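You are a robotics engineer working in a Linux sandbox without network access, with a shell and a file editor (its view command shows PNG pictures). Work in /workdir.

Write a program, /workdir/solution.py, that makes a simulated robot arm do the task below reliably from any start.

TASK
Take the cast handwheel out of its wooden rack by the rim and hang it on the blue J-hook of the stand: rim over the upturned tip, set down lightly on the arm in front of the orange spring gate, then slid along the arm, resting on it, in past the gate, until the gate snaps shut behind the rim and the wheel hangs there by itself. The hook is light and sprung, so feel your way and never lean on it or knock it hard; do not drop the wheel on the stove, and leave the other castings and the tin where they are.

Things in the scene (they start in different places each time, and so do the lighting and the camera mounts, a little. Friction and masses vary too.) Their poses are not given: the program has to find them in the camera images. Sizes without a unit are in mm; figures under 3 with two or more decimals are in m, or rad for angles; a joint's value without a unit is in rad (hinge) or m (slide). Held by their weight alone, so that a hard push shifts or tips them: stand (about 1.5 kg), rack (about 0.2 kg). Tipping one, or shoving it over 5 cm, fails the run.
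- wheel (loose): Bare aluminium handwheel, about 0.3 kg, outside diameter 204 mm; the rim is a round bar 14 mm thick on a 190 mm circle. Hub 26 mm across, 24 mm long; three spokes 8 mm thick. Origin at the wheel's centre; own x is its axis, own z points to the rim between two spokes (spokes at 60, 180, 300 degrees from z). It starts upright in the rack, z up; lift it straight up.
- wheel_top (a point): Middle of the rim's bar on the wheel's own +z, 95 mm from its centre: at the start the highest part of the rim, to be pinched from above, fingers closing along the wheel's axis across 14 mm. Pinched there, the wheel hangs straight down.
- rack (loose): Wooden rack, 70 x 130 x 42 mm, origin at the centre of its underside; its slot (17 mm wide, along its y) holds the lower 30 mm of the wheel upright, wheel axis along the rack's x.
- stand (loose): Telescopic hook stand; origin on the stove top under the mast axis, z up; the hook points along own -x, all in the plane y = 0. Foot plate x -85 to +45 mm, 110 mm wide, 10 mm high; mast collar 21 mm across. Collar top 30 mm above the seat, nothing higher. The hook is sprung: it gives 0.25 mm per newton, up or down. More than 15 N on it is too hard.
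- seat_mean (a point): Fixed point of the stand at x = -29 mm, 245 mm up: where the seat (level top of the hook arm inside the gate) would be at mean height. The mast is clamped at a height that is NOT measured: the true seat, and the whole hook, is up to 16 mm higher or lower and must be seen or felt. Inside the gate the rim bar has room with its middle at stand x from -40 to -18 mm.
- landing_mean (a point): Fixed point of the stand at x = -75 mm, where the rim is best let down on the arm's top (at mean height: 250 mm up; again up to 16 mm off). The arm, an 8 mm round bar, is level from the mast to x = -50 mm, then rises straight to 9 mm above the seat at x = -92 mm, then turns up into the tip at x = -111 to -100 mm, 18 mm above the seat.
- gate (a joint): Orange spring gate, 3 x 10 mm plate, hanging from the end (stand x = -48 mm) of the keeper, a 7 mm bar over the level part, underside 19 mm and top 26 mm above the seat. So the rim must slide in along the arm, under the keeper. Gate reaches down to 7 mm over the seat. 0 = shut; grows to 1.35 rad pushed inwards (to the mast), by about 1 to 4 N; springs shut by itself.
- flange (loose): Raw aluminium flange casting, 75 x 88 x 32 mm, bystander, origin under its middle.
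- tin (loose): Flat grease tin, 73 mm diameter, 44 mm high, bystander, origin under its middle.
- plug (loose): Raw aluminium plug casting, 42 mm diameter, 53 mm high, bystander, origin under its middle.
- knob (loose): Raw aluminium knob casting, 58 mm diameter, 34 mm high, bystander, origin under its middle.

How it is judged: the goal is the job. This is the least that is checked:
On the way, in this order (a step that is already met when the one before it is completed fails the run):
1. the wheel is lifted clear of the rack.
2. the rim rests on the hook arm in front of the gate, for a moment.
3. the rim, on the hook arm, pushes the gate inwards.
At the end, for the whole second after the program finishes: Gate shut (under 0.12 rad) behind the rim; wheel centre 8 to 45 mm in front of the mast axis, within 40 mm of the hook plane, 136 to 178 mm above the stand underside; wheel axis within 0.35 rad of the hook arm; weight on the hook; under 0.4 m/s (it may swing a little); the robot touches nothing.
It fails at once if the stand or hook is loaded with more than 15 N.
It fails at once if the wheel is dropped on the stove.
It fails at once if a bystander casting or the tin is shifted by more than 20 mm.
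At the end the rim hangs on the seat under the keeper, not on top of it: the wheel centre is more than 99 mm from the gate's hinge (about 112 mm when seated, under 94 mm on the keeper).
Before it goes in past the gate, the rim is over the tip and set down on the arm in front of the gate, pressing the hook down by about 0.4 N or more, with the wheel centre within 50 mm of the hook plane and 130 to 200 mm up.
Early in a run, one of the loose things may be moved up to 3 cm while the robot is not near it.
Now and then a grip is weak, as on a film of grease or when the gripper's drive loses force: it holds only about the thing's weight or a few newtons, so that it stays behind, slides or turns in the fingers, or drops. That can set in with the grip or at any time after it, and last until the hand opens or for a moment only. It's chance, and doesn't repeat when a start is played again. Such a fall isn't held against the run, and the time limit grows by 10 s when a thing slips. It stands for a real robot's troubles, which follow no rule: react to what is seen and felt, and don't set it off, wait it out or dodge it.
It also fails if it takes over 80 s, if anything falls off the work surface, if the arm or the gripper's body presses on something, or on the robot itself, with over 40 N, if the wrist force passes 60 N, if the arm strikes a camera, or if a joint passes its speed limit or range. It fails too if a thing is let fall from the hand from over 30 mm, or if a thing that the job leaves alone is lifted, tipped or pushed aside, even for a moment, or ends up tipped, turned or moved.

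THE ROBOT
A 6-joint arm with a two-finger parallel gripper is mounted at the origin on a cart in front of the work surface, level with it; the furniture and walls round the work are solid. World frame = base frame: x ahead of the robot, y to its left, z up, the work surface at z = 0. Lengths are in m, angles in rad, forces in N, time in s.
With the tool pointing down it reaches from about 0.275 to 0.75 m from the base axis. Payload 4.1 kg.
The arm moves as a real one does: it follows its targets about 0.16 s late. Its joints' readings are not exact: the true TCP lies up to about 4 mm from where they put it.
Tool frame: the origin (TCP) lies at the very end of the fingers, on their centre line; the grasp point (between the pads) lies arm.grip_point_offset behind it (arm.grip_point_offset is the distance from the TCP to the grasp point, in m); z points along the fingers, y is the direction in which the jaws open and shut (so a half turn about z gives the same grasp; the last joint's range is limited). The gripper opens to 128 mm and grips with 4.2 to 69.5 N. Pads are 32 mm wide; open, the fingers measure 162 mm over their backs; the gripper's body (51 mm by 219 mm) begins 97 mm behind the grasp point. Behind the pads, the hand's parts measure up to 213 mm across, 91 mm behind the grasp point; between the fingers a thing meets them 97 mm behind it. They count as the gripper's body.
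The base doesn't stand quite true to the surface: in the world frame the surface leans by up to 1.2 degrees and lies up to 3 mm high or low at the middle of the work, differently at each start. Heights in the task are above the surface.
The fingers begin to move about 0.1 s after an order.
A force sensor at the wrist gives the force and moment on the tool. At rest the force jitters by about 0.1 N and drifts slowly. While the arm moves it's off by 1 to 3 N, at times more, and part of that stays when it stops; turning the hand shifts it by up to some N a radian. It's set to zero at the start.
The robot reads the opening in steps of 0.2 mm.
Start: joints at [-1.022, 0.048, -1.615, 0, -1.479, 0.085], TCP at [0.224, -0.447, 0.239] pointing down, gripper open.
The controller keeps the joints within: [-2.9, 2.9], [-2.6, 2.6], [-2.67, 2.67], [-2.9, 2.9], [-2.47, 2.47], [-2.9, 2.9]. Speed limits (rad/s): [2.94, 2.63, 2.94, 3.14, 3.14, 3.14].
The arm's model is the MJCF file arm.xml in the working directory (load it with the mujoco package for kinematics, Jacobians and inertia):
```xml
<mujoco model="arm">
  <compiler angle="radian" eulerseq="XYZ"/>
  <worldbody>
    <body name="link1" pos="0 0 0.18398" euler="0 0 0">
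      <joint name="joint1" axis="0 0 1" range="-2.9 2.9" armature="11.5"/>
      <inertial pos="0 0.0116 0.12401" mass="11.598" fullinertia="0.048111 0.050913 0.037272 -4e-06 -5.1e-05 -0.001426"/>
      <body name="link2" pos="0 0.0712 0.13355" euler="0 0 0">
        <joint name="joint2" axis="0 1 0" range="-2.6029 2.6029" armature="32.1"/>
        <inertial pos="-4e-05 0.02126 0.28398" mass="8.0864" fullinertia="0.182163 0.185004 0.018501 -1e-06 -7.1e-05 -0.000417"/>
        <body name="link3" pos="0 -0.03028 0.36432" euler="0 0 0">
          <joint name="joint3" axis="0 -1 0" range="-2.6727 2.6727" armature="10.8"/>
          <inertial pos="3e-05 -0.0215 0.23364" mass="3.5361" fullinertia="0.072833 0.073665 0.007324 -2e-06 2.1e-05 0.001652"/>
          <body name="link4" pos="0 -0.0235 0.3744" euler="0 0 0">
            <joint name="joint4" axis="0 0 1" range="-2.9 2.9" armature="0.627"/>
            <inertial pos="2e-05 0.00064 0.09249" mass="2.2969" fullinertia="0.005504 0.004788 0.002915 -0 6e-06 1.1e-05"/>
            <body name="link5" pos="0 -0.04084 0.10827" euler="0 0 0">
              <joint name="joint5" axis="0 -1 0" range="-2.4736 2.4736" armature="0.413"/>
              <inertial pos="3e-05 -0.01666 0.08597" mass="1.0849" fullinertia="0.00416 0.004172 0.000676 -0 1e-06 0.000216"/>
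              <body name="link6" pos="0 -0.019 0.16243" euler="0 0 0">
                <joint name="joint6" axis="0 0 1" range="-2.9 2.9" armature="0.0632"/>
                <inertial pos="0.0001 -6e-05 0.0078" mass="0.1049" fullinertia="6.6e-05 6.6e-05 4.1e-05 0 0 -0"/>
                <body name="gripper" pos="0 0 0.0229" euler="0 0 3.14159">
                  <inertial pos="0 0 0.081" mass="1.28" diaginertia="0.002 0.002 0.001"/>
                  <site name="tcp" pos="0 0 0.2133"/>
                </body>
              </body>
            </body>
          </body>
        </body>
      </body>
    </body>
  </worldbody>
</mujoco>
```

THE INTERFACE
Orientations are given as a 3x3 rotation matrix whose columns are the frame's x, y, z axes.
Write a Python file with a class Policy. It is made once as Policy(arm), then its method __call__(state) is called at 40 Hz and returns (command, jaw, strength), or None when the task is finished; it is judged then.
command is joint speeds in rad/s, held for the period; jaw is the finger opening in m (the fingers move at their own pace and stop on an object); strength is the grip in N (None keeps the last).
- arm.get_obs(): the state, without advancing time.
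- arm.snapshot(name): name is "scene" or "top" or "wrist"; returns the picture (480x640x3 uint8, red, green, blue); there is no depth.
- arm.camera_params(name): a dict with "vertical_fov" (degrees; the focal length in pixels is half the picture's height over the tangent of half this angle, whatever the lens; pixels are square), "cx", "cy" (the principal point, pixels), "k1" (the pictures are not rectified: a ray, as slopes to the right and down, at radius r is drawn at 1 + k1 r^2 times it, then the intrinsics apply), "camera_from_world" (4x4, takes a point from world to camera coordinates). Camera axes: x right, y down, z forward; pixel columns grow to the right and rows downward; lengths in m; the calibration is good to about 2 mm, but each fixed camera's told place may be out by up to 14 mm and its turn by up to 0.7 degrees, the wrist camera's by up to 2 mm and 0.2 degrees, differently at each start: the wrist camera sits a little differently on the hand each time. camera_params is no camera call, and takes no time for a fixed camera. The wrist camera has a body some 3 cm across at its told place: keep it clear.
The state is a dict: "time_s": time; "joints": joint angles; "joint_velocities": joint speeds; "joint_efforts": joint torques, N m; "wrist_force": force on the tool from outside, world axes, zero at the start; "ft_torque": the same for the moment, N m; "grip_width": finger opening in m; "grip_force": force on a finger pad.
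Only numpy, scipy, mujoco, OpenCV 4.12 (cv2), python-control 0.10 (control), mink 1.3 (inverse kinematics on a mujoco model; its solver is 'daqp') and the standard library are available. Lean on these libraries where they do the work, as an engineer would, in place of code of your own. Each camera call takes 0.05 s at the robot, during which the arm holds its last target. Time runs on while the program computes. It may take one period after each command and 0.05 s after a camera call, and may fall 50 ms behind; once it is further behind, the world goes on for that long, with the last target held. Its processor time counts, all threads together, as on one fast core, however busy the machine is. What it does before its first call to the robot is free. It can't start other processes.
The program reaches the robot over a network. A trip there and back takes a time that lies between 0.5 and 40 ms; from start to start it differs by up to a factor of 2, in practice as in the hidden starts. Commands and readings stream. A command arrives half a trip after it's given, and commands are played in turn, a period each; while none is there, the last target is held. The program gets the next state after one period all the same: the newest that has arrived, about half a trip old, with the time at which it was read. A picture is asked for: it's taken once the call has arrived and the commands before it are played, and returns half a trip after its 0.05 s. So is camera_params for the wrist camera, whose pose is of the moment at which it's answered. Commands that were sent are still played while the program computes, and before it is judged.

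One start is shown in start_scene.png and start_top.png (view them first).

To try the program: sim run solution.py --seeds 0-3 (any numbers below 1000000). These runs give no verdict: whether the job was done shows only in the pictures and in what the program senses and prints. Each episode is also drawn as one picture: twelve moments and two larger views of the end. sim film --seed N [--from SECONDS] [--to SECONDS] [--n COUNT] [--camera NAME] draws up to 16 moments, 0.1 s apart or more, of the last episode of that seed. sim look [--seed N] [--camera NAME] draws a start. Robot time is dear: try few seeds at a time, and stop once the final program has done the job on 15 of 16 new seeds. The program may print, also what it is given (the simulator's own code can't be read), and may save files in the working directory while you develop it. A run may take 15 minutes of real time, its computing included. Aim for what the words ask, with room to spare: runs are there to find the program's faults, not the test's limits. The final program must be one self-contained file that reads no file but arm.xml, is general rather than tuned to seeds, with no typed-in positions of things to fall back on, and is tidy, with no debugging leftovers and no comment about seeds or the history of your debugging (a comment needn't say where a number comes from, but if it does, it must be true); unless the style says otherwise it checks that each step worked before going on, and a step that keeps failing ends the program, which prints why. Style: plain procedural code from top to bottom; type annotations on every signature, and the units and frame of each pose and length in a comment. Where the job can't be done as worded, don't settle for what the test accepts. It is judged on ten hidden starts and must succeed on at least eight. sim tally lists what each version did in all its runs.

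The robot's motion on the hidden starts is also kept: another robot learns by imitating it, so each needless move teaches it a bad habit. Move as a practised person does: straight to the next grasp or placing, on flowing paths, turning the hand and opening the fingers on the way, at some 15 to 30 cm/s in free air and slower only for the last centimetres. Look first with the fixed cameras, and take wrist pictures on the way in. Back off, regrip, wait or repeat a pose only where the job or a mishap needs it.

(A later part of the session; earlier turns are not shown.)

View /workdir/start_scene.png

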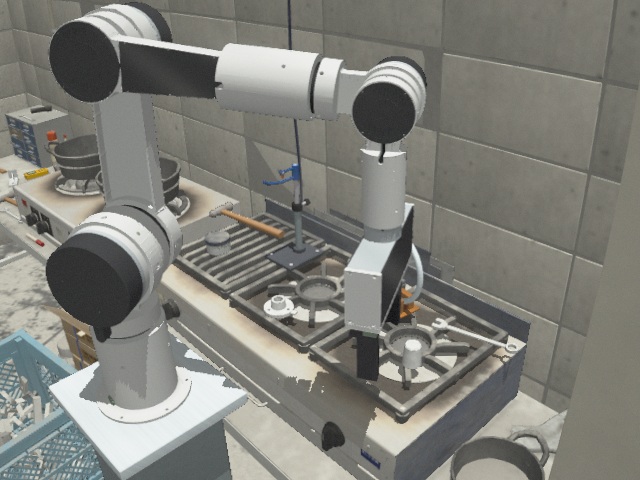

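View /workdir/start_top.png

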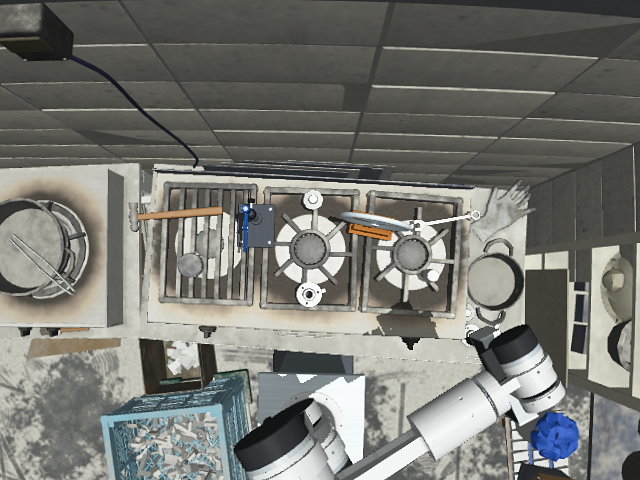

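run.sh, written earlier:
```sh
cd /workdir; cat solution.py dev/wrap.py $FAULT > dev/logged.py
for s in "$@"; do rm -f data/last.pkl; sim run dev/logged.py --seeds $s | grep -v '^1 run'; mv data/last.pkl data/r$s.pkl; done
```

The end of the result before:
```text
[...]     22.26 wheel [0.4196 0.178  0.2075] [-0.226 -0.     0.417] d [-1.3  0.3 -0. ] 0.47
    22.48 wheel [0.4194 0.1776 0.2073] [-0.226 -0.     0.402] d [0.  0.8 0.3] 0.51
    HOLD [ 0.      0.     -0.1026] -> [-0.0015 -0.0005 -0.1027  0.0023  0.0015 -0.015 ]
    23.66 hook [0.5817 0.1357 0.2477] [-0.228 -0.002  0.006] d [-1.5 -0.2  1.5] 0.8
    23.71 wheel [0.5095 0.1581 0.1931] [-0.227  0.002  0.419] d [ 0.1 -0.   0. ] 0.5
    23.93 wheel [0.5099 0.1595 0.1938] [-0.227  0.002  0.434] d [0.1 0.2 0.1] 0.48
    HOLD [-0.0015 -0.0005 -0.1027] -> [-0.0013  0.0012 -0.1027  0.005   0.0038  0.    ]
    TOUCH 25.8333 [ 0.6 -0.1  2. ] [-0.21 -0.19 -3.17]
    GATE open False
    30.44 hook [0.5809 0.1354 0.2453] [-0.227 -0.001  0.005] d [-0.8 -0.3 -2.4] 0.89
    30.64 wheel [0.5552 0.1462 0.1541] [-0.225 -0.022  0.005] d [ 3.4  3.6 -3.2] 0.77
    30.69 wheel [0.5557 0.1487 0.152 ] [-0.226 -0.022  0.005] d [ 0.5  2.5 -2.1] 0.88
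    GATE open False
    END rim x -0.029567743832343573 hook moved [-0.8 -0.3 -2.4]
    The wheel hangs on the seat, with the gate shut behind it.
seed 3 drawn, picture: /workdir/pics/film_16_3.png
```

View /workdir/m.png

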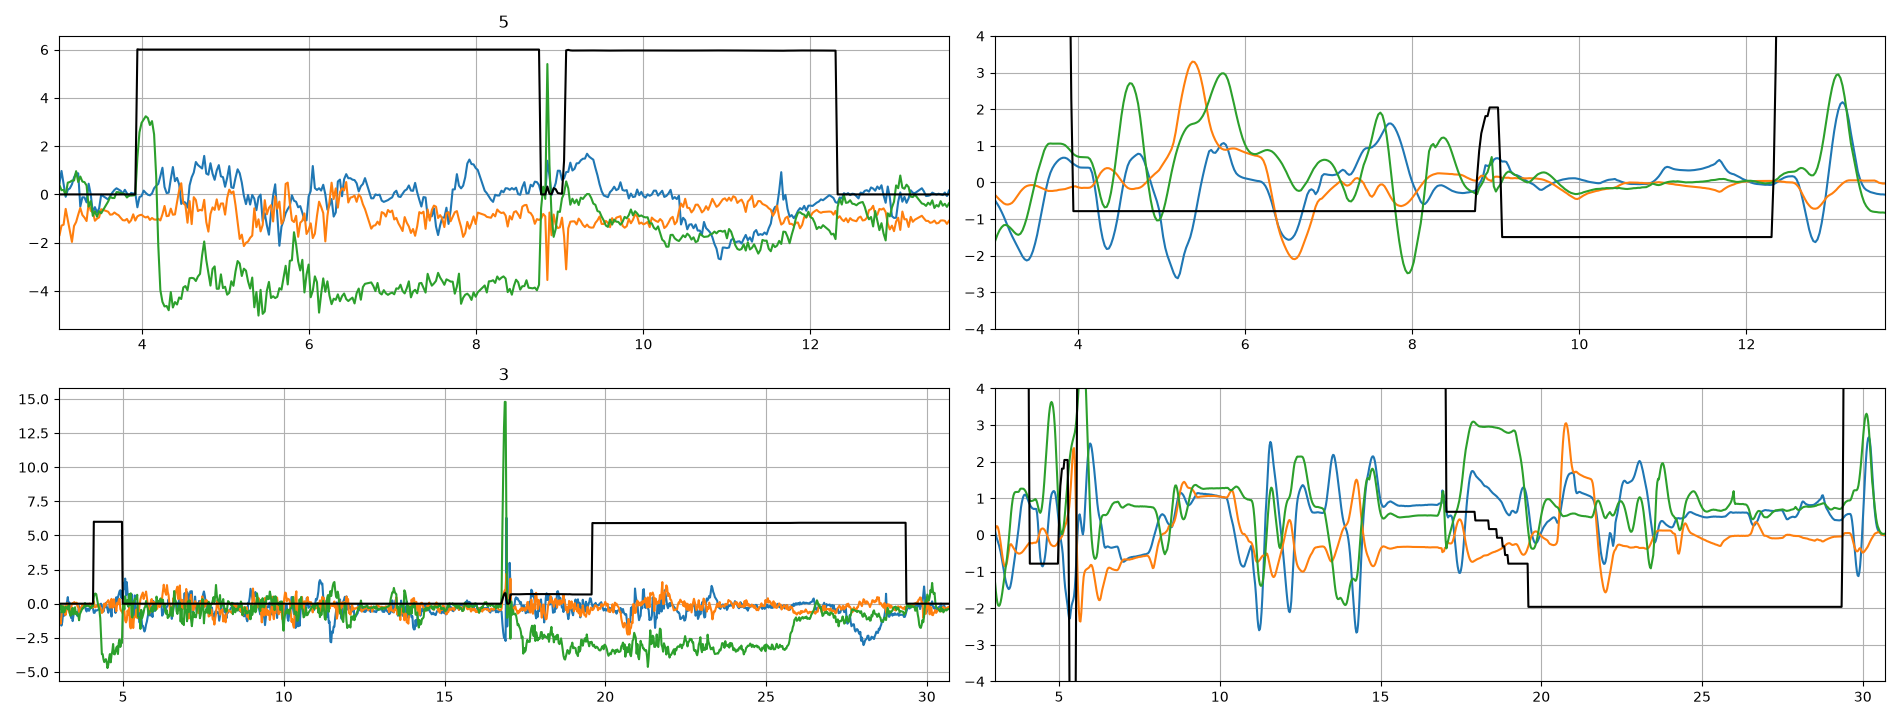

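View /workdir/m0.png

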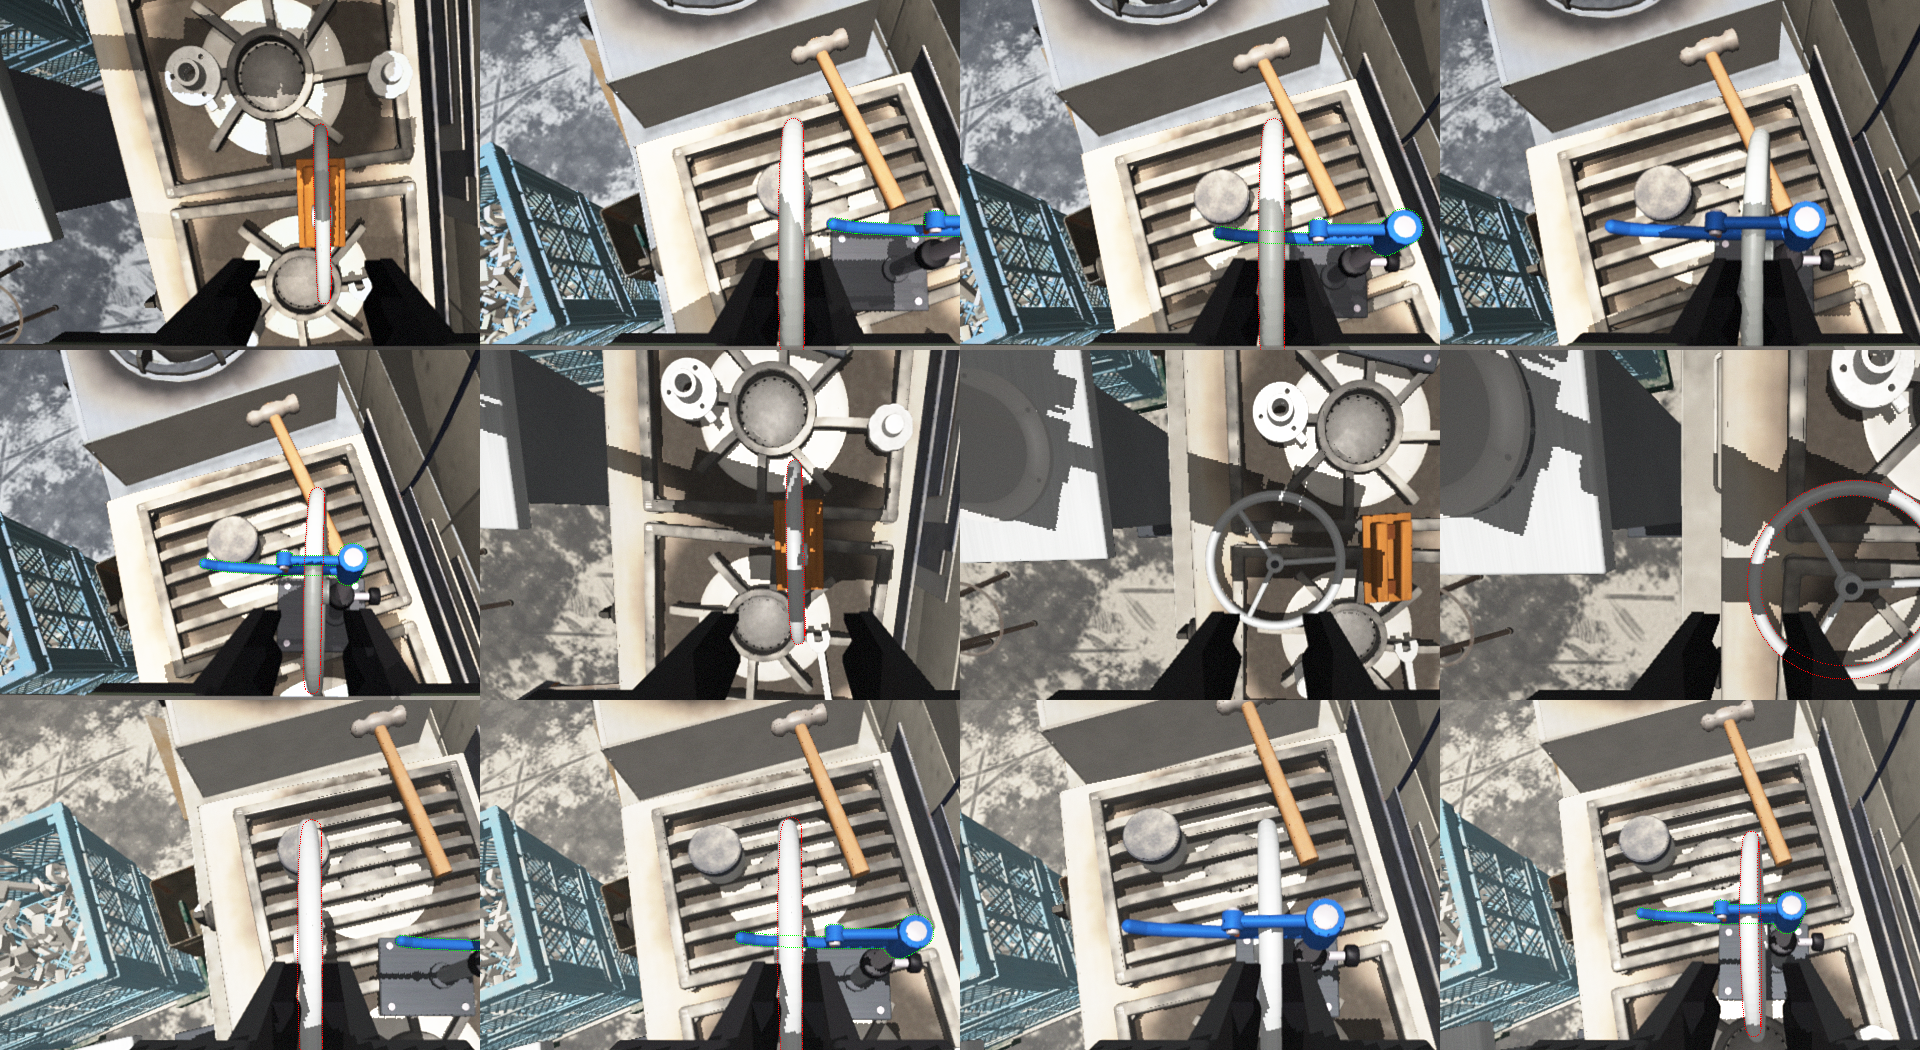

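```bash
cd /workdir; FAULT=dev/fC.py bash dev/run.sh 3 | grep -v ' wheel \['; python - <<'E'
import pickle,numpy as np,matplotlib;matplotlib.use('Agg');import matplotlib.pyplot as plt
fig,ax=plt.subplots(2,2,figsize=(18,9))
L=pickle.load(open('data/r5.pkl','rb'))['log'];t=np.array([l[0]['time_s'] for l in L]);p=np.array([l[2][:3,3] for l in L])
ax[0,0].plot(t[1:],np.linalg.norm(np.diff(p,axis=0),axis=1)/np.maximum(np.diff(t),1e-3));ax[0,1].plot(p[:,0],p[:,1],'.');ax[0,1].axis('equal');ax[1,1].plot(p[:,0],p[:,2],'.');ax[1,1].axis('equal');print([(a,round(b,3)) for a,b in zip(t.tolist(),np.diff(t).tolist()) if b>.035])
L=pickle.load(open('data/r3.pkl','rb'))['log'];ax[1,0].plot([l[0]['time_s'] for l in L],[l[0]['wrist_force'] for l in L])
plt.tight_layout();plt.savefig('m.png')
E
awk 'length>100{print FILENAME": "FNR": "length}' solution.py; sed -n '/- taking the wheel/,$p' solution.py
```

View /workdir/m.png

```text
seed 3: ran (24.14 s)
  peaks (forces smoothed over 0.04 s; joint_speed as a share of its limit): {'wrist_N': 4.07, 'joint_speed': 0.34}
  printed:
    6.79 hook [0.5828 0.136  0.2468] [-0.228 -0.003  0.002] d [ 1.9  1.7 -6.2] 0.93
    HOLD [ 0.      0.0003 -0.0929] -> [-0.0002  0.0002 -0.0929 -0.0014 -0.0012 -0.    ]
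    8.25 hook [0.5816 0.1357 0.248 ] [-0.228 -0.001  0.007] d [-1.2 -0.2  1.2] 0.8
    HOLD [-0.0002  0.0002 -0.0929] -> [-0.0002 -0.0001 -0.093  -0.0032 -0.0029  0.    ]
    TOUCH 8.8 [ 1.2  0.4 15.1] [-0.43 -0.33 -3.25]
    At 9.1 s the rim slid out of the fingers.
    10.28 hook [0.5813 0.1355 0.2455] [-0.227 -0.001  0.005] d [-0.3 -0.2 -2.5] 0.85
    GATE open False
    END rim x -0.05915100325836166 hook moved [-0.3 -0.2 -2.5]
    15.63 hook [0.5815 0.1357 0.2463] [-0.228 -0.     0.004] d [0.2 0.2 0.9] 0.81
    HOLD [ 0.     0.    -0.092] -> [ 0.0003  0.0002 -0.092  -0.0036 -0.0031  0.015 ]
    TOUCH 17.9833 [ 0.6 -0.   1.1] [-0.14 -0.18 -3.17]
    GATE open False
    22.59 hook [0.5809 0.1355 0.2454] [-0.226 -0.     0.005] d [-0.6 -0.2 -1. ] 0.9
    GATE open False
    END rim x -0.028595180824153937 hook moved [-0.6 -0.2 -1. ]
    The wheel hangs on the seat, with the gate shut behind it.
seed 3 drawn, picture: /workdir/pics/film_17_3.png
[(0.0, 0.083), (2.4083, 0.075), (3.5083, 0.083), (6.6667, 0.075), (8.0167, 0.083), (12.15, 0.075), (13.25, 0.083)]
solution.py: 561: 102
solution.py: 722: 101
solution.py: 812: 107
solution.py: 820: 110
# ---------------------------------------------------------------- taking the wheel

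def open_hand(robot: Robot, jaw: float) -> None:
    robot.holding = False
    robot.jaw = jaw


def pinch_rim(robot: Robot, strength: float) -> Steps[Array]:
    """Close the fingers and check that they hold the bar. Returns the hand's pose (world, m)."""
    robot.jaw, robot.strength = 0.0, strength
    for _ in range(40):
        yield from tick(robot)
        if (robot.state["grip_force"] > 0.5 * strength
                and abs(robot.state["grip_width"] - 2 * RIM_BAR) < 0.004):
            robot.holding = True
            return hand_pose(robot, robot.state["joints"])
    raise Slipped("the fingers got no firm grip on the rim")


def look_into_rack(robot: Robot, wheel: Array) -> Steps[Array | None]:
    """Fly to above the racked wheel and measure its pose (world, m) on the way down."""
    for least_support in (0.55, 0.45):
        head_for_height(robot, LOOK_HEIGHT, 1.0)
        above = place(wheel, [0, 0.01 * robot.side, 0])[:2]      # m, world: the whole rim in view
        head_for(robot, [*above, LOOK_HEIGHT, heading(wheel), 0, 0])
        yield from travel(robot, 0.2)
        head_for_height(robot, LOOK_HEIGHT - 0.06, 0.9)
        yield from wait(robot, 0.225)
        view = take_view(robot, "wrist")
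        spotted = spot_racked_wheel(view)
        wheel = wheel if spotted is None else spotted
        for leans in ([0.0], np.arange(-0.2, 0.21, 0.015)):      # the slot lets it lean
            seen = yield from likeliest_wheel(
                robot, view, [swung(wheel, SLOT_Z, lean, 0.0) for lean in leans])
            seen, _ = yield from fit_outline(robot, [view], wheel_outline, seen,
                                             [0.01, 0.002, 0.002, 1e-4, 0.03, 0.05], [9, 6, 4, 3])
            seen = yield from likeliest_wheel(
                robot, view, [seen @ make_pose([0, y, 0]) for y in np.arange(-0.018, 0.019, 0.003)])
            seen, support = yield from fit_outline(robot, [view], wheel_outline, seen,
                                                   [0.01, 0.01, 0.003, 1e-4, 0.02, 0.05],
                                                   [5, 3, 2, 2])
            if support > 0.6:
                break
        if support > least_support and abs(seen[2, 3] - RACKED_HEIGHT) < 0.015:
            return seen
    return None


def take_from_rack(robot: Robot, wheel: Array) -> Steps[tuple[Array, View]]:
    """Pinch the top of the racked wheel (world, m). Returns the hold and a fresh top picture."""
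    lean = pose_stance(wheel)[4]
    if abs(lean) > 0.04:      # the closing fingers stand it upright, so that it lifts out freely
        open_hand(robot, min(0.125, JAW_OPEN + 4 * RIM_RADIUS * abs(lean)))
        wheel = swung(wheel, SLOT_Z, -lean, 0.0)
    grasp = np.r_[place(wheel, [0, 0, PINCH_RADIUS]), heading(wheel), 0, 0]
    head_for(robot, np.r_[grasp[:2], robot.goal[2], grasp[3:]], 0.55)
    head_for(robot, grasp, 0.9)
    yield from travel(robot)
    top = take_view(robot, "top")
    hand = yield from pinch_rim(robot, GRIP)
    return make_pose(place(np.linalg.inv(hand), wheel[:3, 3]) * [0, 1, 1]), top


def look_at_hook(robot: Robot, hook: Array) -> Steps[tuple[Array, float | None, bool]]:
    """Draw the open hand off the rim and look at what it leaves.

    Returns the hook's pose (world, m), the x (m, hook frame) at which a wheel hangs on it, if
    one does, and whether the gate is open.
    """
    yield from wait(robot, 0.25)
    head_for(robot, robot.goal + np.r_[0.06 * stance_pose(robot.goal)[:3, 2], 0, 0, 0], 0.7)
    yield from travel(robot)
    yield from wait(robot, 0.1)
    view = take_view(robot, "wrist")
    seen, support = yield from measure_hook(robot, [view], hook)
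    hook = seen if support > 0.65 else hook
    return hook, (yield from find_hung_rim(robot, view, hook)), gate_is_open(view, hook)


def take_from_hook(robot: Robot, hook: Array, rim_x: float) -> Steps[Array]:
    """Pinch the wheel that hangs on the arm at rim_x (m, hook frame). Returns the hold."""
    hold = make_pose([0, 0, -PINCH_RADIUS])      # m, hand frame
    open_hand(robot, JAW_OPEN)
    head_for(robot, hanging_stance(robot, hook, hold, rim_x, arm_height(rim_x)), 1.0)
    yield from travel(robot)
    yield from wait(robot, LAG)
    yield from pinch_rim(robot, GRIP)
    return hold


def take_from_stove(robot: Robot, centre: Array, spoke: float, obstacles: Array) -> Steps[Array]:
    """Pinch the lying wheel between two spokes and lift it so that it swings upright.

    The centre and the obstacles are world x, y (m); `spoke` is a spoke's yaw. Returns the hold.
    """
    gaps = spoke + np.pi / 3 * np.array([1, 3, 5])
    spots = centre + RIM_RADIUS * np.c_[np.cos(gaps), np.sin(gaps)]
    room = np.linalg.norm(spots[:, None] - obstacles, axis=2).min(axis=1)
    room[np.abs(np.linalg.norm(spots, axis=1) - 0.47) > 0.19] = 0
    choice = np.argmax(np.minimum(room, 0.16) - 0.1 * spots[:, 0])
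    if room[choice] < 0.08:
        raise Failure("the fallen wheel lies where the hand cannot reach its rim")
    # Of the two yaws that give this pinch, take the one within the last joint's range.
    least_yaw = np.arctan2(centre[1], centre[0]) + 0.55 * robot.side - np.pi / 2
    yaw = (gaps[choice] - least_yaw) % np.pi + least_yaw

    views = []
    for position in ([*centre, LOOK_HEIGHT], [*spots[choice], 0.17]):
        head_for(robot, [*position, yaw, 0, 0])
        yield from travel(robot)
        views.append(take_view(robot, "wrist"))
        head_for(robot, [*spots[choice], robot.goal[2], yaw, 0, 0])
        yield from travel(robot, 0.4)
    flat = make_pose([*centre, 0.015], gaps[choice], np.pi / 2)
    shifts = np.arange(-0.016, 0.017, 0.004)
    wheel = yield from likeliest_wheel(
        robot, views[0], [flat @ make_pose([0, y, z]) for y in shifts for z in shifts])
    wheel, support = yield from fit_outline(robot, views, wheel_outline, wheel,
                                            [0.02, 0.02, 0.02, 1e-4, 0.2, 0.2],
                                            [8, 8, 6, 6, 5, 5, 4, 4, 3, 3, 2, 2])
    if support < 0.4:
        raise Failure("the fallen wheel could not be made out from above")
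    grasp = place(wheel, [0, 0, RIM_RADIUS])
    head_for(robot, [*grasp[:2], grasp[2] + 0.016, yaw, 0, 0], 1.2)
    yield from travel(robot)
    yield from wait(robot, LAG)
    touch = yield from feel_down(robot, grasp[2], grasp[2] - 0.004, mean_force(robot, 40))
    if touch is not None:
        head_for_height(robot, robot.goal[2] + 0.0015, 0.1)
    hand = yield from pinch_rim(robot, PIVOT_GRIP)
    head_for_height(robot, 0.29, 2.5)
    yield from travel(robot)
    robot.strength = GRIP
    # In turning, the bar rolls towards the fingertips by about its own radius.
    return make_pose([0, 0, grasp[2] - hand[2, 3] - RIM_BAR - RIM_RADIUS])


# ---------------------------------------------------------------- hanging the wheel

def arm_height(x: float) -> float:
    """Height of the underside of a rim that rests on the arm at x (m, hook frame)."""
    return max(0.0, (-0.0493 - x) * 9 / 42)


def hanging_stance(robot: Robot, hook: Array, hold: Array, x: float, height: float) -> Array:
    """Stance that has the rim's underside cross the hook's plane at x and height (m, hook frame)."""
    wheel = make_pose(yaw=heading(hook), roll=-robot.side * HANG_ROLL)
    stance = pose_stance(wheel @ np.linalg.inv(hold))
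    stance[5] = np.clip(stance[5], -1.4 * HANG_ROLL, 1.4 * HANG_ROLL)
    to_centre = hook[:3, :3].T @ stance_pose(stance)[:3, :3] @ hold[:3, 3]      # m, hook axes
    aside = robot.side * PINCH_RADIUS * np.sin(HANG_ROLL)      # m, hook y of the grasp point
    sag = np.sqrt((RIM_RADIUS - RIM_BAR) ** 2 - (aside + to_centre[1]) ** 2)
    to_rim = to_centre + sag * hook[2, :3]
    stance[:3] = place(hook, [x - to_rim[0], aside, height - to_rim[2]])
    return stance


def carry_to_hook(robot: Robot, hook: Array, hold: Array) -> Steps[tuple[Array, Array, View]]:
    """Lift the wheel and swing it round to the front of the hook (rough pose, world, m).

    Returns the measured hook pose, the measured hold and the picture that they come from.
    """
    front = hanging_stance(robot, hook, hold, FRONT_X, FRONT_HEIGHT)
    head_for_height(robot, front[2], 1.0)
    yield from travel(robot, 0.5)
    back = min(0.0, (front[:2] - robot.goal[:2]) @ hook[:2, 0])
    head_for(robot, robot.goal + np.r_[back * hook[:2, 0], 0, 0, 0, 0], 1.0)
    yield from travel(robot, 0.8)
    for _ in range(3):
        head_for(robot, hanging_stance(robot, hook, hold, FRONT_X, FRONT_HEIGHT))
        yield from travel(robot, 0.1)
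        head_for(robot, hanging_stance(robot, hook, hold, FRONT_X + 0.012, FRONT_HEIGHT), 0.8)
        yield from wait(robot, LAG)
        view = take_view(robot, "wrist")
        hook = align_tip(view, hook)
        seen, support = yield from find_hook(robot, view, hook)
        if support > 0.78 and abs(seen[2, 3] - SEAT_HEIGHT) < 0.03:
            head_for(robot, hanging_stance(robot, seen, hold, -0.138, PASS_HEIGHT + 0.005), 0.7)
            return seen, (yield from measure_hold(robot, view, hold)), view
    raise Failure("the hook could not be made out from the wrist")


def feel_down(robot: Robot, expected: float, floor: float, airborne: Array) -> Steps[Array | None]:
    """Creep down to a touch at about z = expected, but not below z = floor (m, world).

    `airborne` is the wrist force (N, world) on the way there. Returns the force just before
    the touch, or None if there was no touch.
    """
    start = len(robot.forces)
    while robot.goal[2] > floor:
        speed = FEEL_SPEED * np.interp(robot.goal[2] - expected, [0.002, 0.007], [1.0, 1.8])
        robot.goal[2] -= speed * PERIOD
        yield from tick(robot)
        free = np.median([airborne] * 6 + robot.forces[start + 8:-4][-30:], axis=0)
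        free[2] = min(free[2], airborne[2] + 1.0)
        settled = len(robot.forces) > start + 16
        if mean_force(robot, 3)[2] - free[2] > (1.1 if settled else 2.0):
            robot.goal[2] += speed * LAG - 0.0005      # takes back most of the travel under way
            return free
    return None


def set_down(robot: Robot, hook: Array, hold: Array,
             views: list[View]) -> Steps[tuple[Array, Array, Array]]:
    """Pass the rim over the tip and lower it until it rests on the arm.

    Returns the hook's pose (world, m), the hold, and the wrist force (N, world) off the hook.
    """
    yield from travel(robot, 0.4)
    head_for(robot, hanging_stance(robot, hook, hold, LANDING_X, PASS_HEIGHT), 0.9)
    yield from travel(robot, 0.3)
    head_for(robot, hanging_stance(robot, hook, hold, LANDING_X, 0.021), 1.1)
    yield from wait(robot, 0.3)
    view = take_view(robot, "wrist")
    seen, support = yield from measure_hook(robot, [*views, view], hook)
    if support < 0.68:      # the pictures disagree: trust the newer one
        seen, support = yield from find_hook(robot, view, hook)
    hook = seen if support > 0.65 else hook
    hold = yield from measure_hold(robot, view, hold)
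    landing = hanging_stance(robot, hook, hold, LANDING_X, arm_height(LANDING_X))
    head_for(robot, landing + [0, 0, 0.014, 0, 0, 0], 0.4)
    yield from travel(robot, 0.35)
    airborne = np.median(robot.forces[-60:-10], axis=0)
    free = yield from feel_down(robot, landing[2], landing[2] - 0.02, airborne)
    if free is None:
        raise Failure("the rim did not meet the hook's arm")
    return hook, hold, free


def slide_in(robot: Robot, hook: Array, hold: Array, free: Array) -> Steps[None]:
    """Rest the rim on the arm, then slide it in under a light load until the gate has shut.

    `free` is the wrist force (N, world) with the wheel off the hook.
    """
    x = LANDING_X       # m, hook frame
    trim = robot.goal[2] - hanging_stance(robot, hook, hold, x, arm_height(x))[2]      # m, felt minus seen
    for end, rest, duration in ((SEATED_X, 0.35, 2.8), (SEATED_X + 0.003, 0.0, 0.6),
                                (SEATED_X + 0.006, 0.0, 0.6)):
        start = x
        for elapsed in np.arange(-rest, duration + LAG, PERIOD):
            x = start + (end - start) * progress(elapsed, duration)
            load = (mean_force(robot, 2) - free) @ hook[:3, :3]      # N, hook axes
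            if load[0] < -7.0:
                head_for(robot, hanging_stance(robot, hook, hold, x - 0.01, arm_height(x - 0.01) + trim), 0.3)
                yield from travel(robot)
                raise Failure("the rim jammed on its way past the gate")
            trim += LOAD_GAIN * (load[2] - REST_LOAD) * PERIOD
            robot.goal = hanging_stance(robot, hook, hold, x, arm_height(x) + trim)
            yield from tick(robot)
        if not gate_is_open(take_view(robot, "wrist"), hook):
            return
    raise Failure("the gate does not shut behind the rim")


# ---------------------------------------------------------------- the job

def job(robot: Robot) -> Steps[None]:
    first_top = take_view(robot, "top")
    rough_wheel, hook = spot_racked_wheel(first_top), spot_hook(first_top)      # world, m
    if rough_wheel is None or hook is None:
        raise Failure("the top camera does not show both the rack and the hook")
    # A hand that leans away from the base at the hook can be out of the arm's reach.
    robot.side = 1 if hook[:2, 1] @ hook[:2, 3] < 0.08 else -1
    home = pose_stance(hand_pose(robot, robot.joints))      # world
    robot.goal = home.copy()
    racked = yield from look_into_rack(robot, rough_wheel)
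    if racked is None:
        raise Failure("the wheel could not be made out in its rack")
    top_error = racked[:2, 3] - rough_wheel[:2, 3]      # m, world: mostly the top camera's mounting

    whereabouts, rim_x = "rack", None
    for _ in range(4):
        try:
            views = []
            if whereabouts == "rack":
                hold, top = yield from take_from_rack(robot, racked)
                spotted = spot_hook(top)
                hook = hook if spotted is None else make_pose([*top_error, 0]) @ spotted
            elif whereabouts == "hook":
                hold = yield from take_from_hook(robot, hook, rim_x)
            else:
                head_for_height(robot, LOOK_HEIGHT, 0.8)
                yield from travel(robot, 0.3)
                head_for(robot, np.r_[home[:2], LOOK_HEIGHT, home[3:]])      # out of the top view
                open_hand(robot, JAW_RELEASE)
                yield from travel(robot)
                centre, spoke = spot_fallen_wheel(first_top, take_view(robot, "top"))
                obstacles = np.array([hook[:2, 3], place(hook, TIP)[:2], racked[:2, 3]])
                hold = yield from take_from_stove(robot, centre + top_error, spoke, obstacles)
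            if whereabouts != "hook":
                hook, hold, view = yield from carry_to_hook(robot, hook, hold)
                views = [view]
            hook, hold, free = yield from set_down(robot, hook, hold, views)
            yield from slide_in(robot, hook, hold, free)
        except Slipped as slip:
            print(f"At {robot.state['time_s']:.1f} s {slip}.")
            brake(robot, 0.25)

        # The wheel has been let go or lost: see where it is.
        hand = hand_pose(robot, robot.state["joints"])[:3, 3]      # m, world
        was_racked, whereabouts = whereabouts == "rack", "stove"
        open_hand(robot, JAW_RELEASE)
        if np.linalg.norm(hand - place(hook, [-0.06, 0.04 * robot.side, 0.02])) < 0.075:
            hook, rim_x, gate_open = yield from look_at_hook(robot, hook)
            if rim_x is not None and rim_x > -0.041 and not gate_open:
                print("The wheel hangs on the seat, with the gate shut behind it.")
                return
            if rim_x is not None:
                whereabouts = "hook"
        elif was_racked and np.linalg.norm(hand[:2] - racked[:2, 3]) < 0.05:
            open_hand(robot, JAW_OPEN)
            seen = yield from look_into_rack(robot, racked)
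            if seen is not None:
                whereabouts, racked = "rack", seen
    raise Failure("the wheel was still not hung after four tries")


class Policy:
    def __init__(self, arm: Any) -> None:
        state = arm.get_obs()
        calibration = {name: arm.camera_params(name) for name in ("top", "wrist")}
        joints = np.array(state["joints"])
        camera = np.linalg.inv(calibration["wrist"]["camera_from_world"] @ tool_pose(joints))
        self.robot = Robot(arm, state, joints, calibration, camera, np.zeros(6))
        self.steps = job(self.robot)

    def __call__(self, state: dict[str, Any]) -> Command | None:
        self.robot.state = state
        try:
            return next(self.steps, None)
        except Failure as failure:
            print(f"Stopped: {failure}.")
            return None
```

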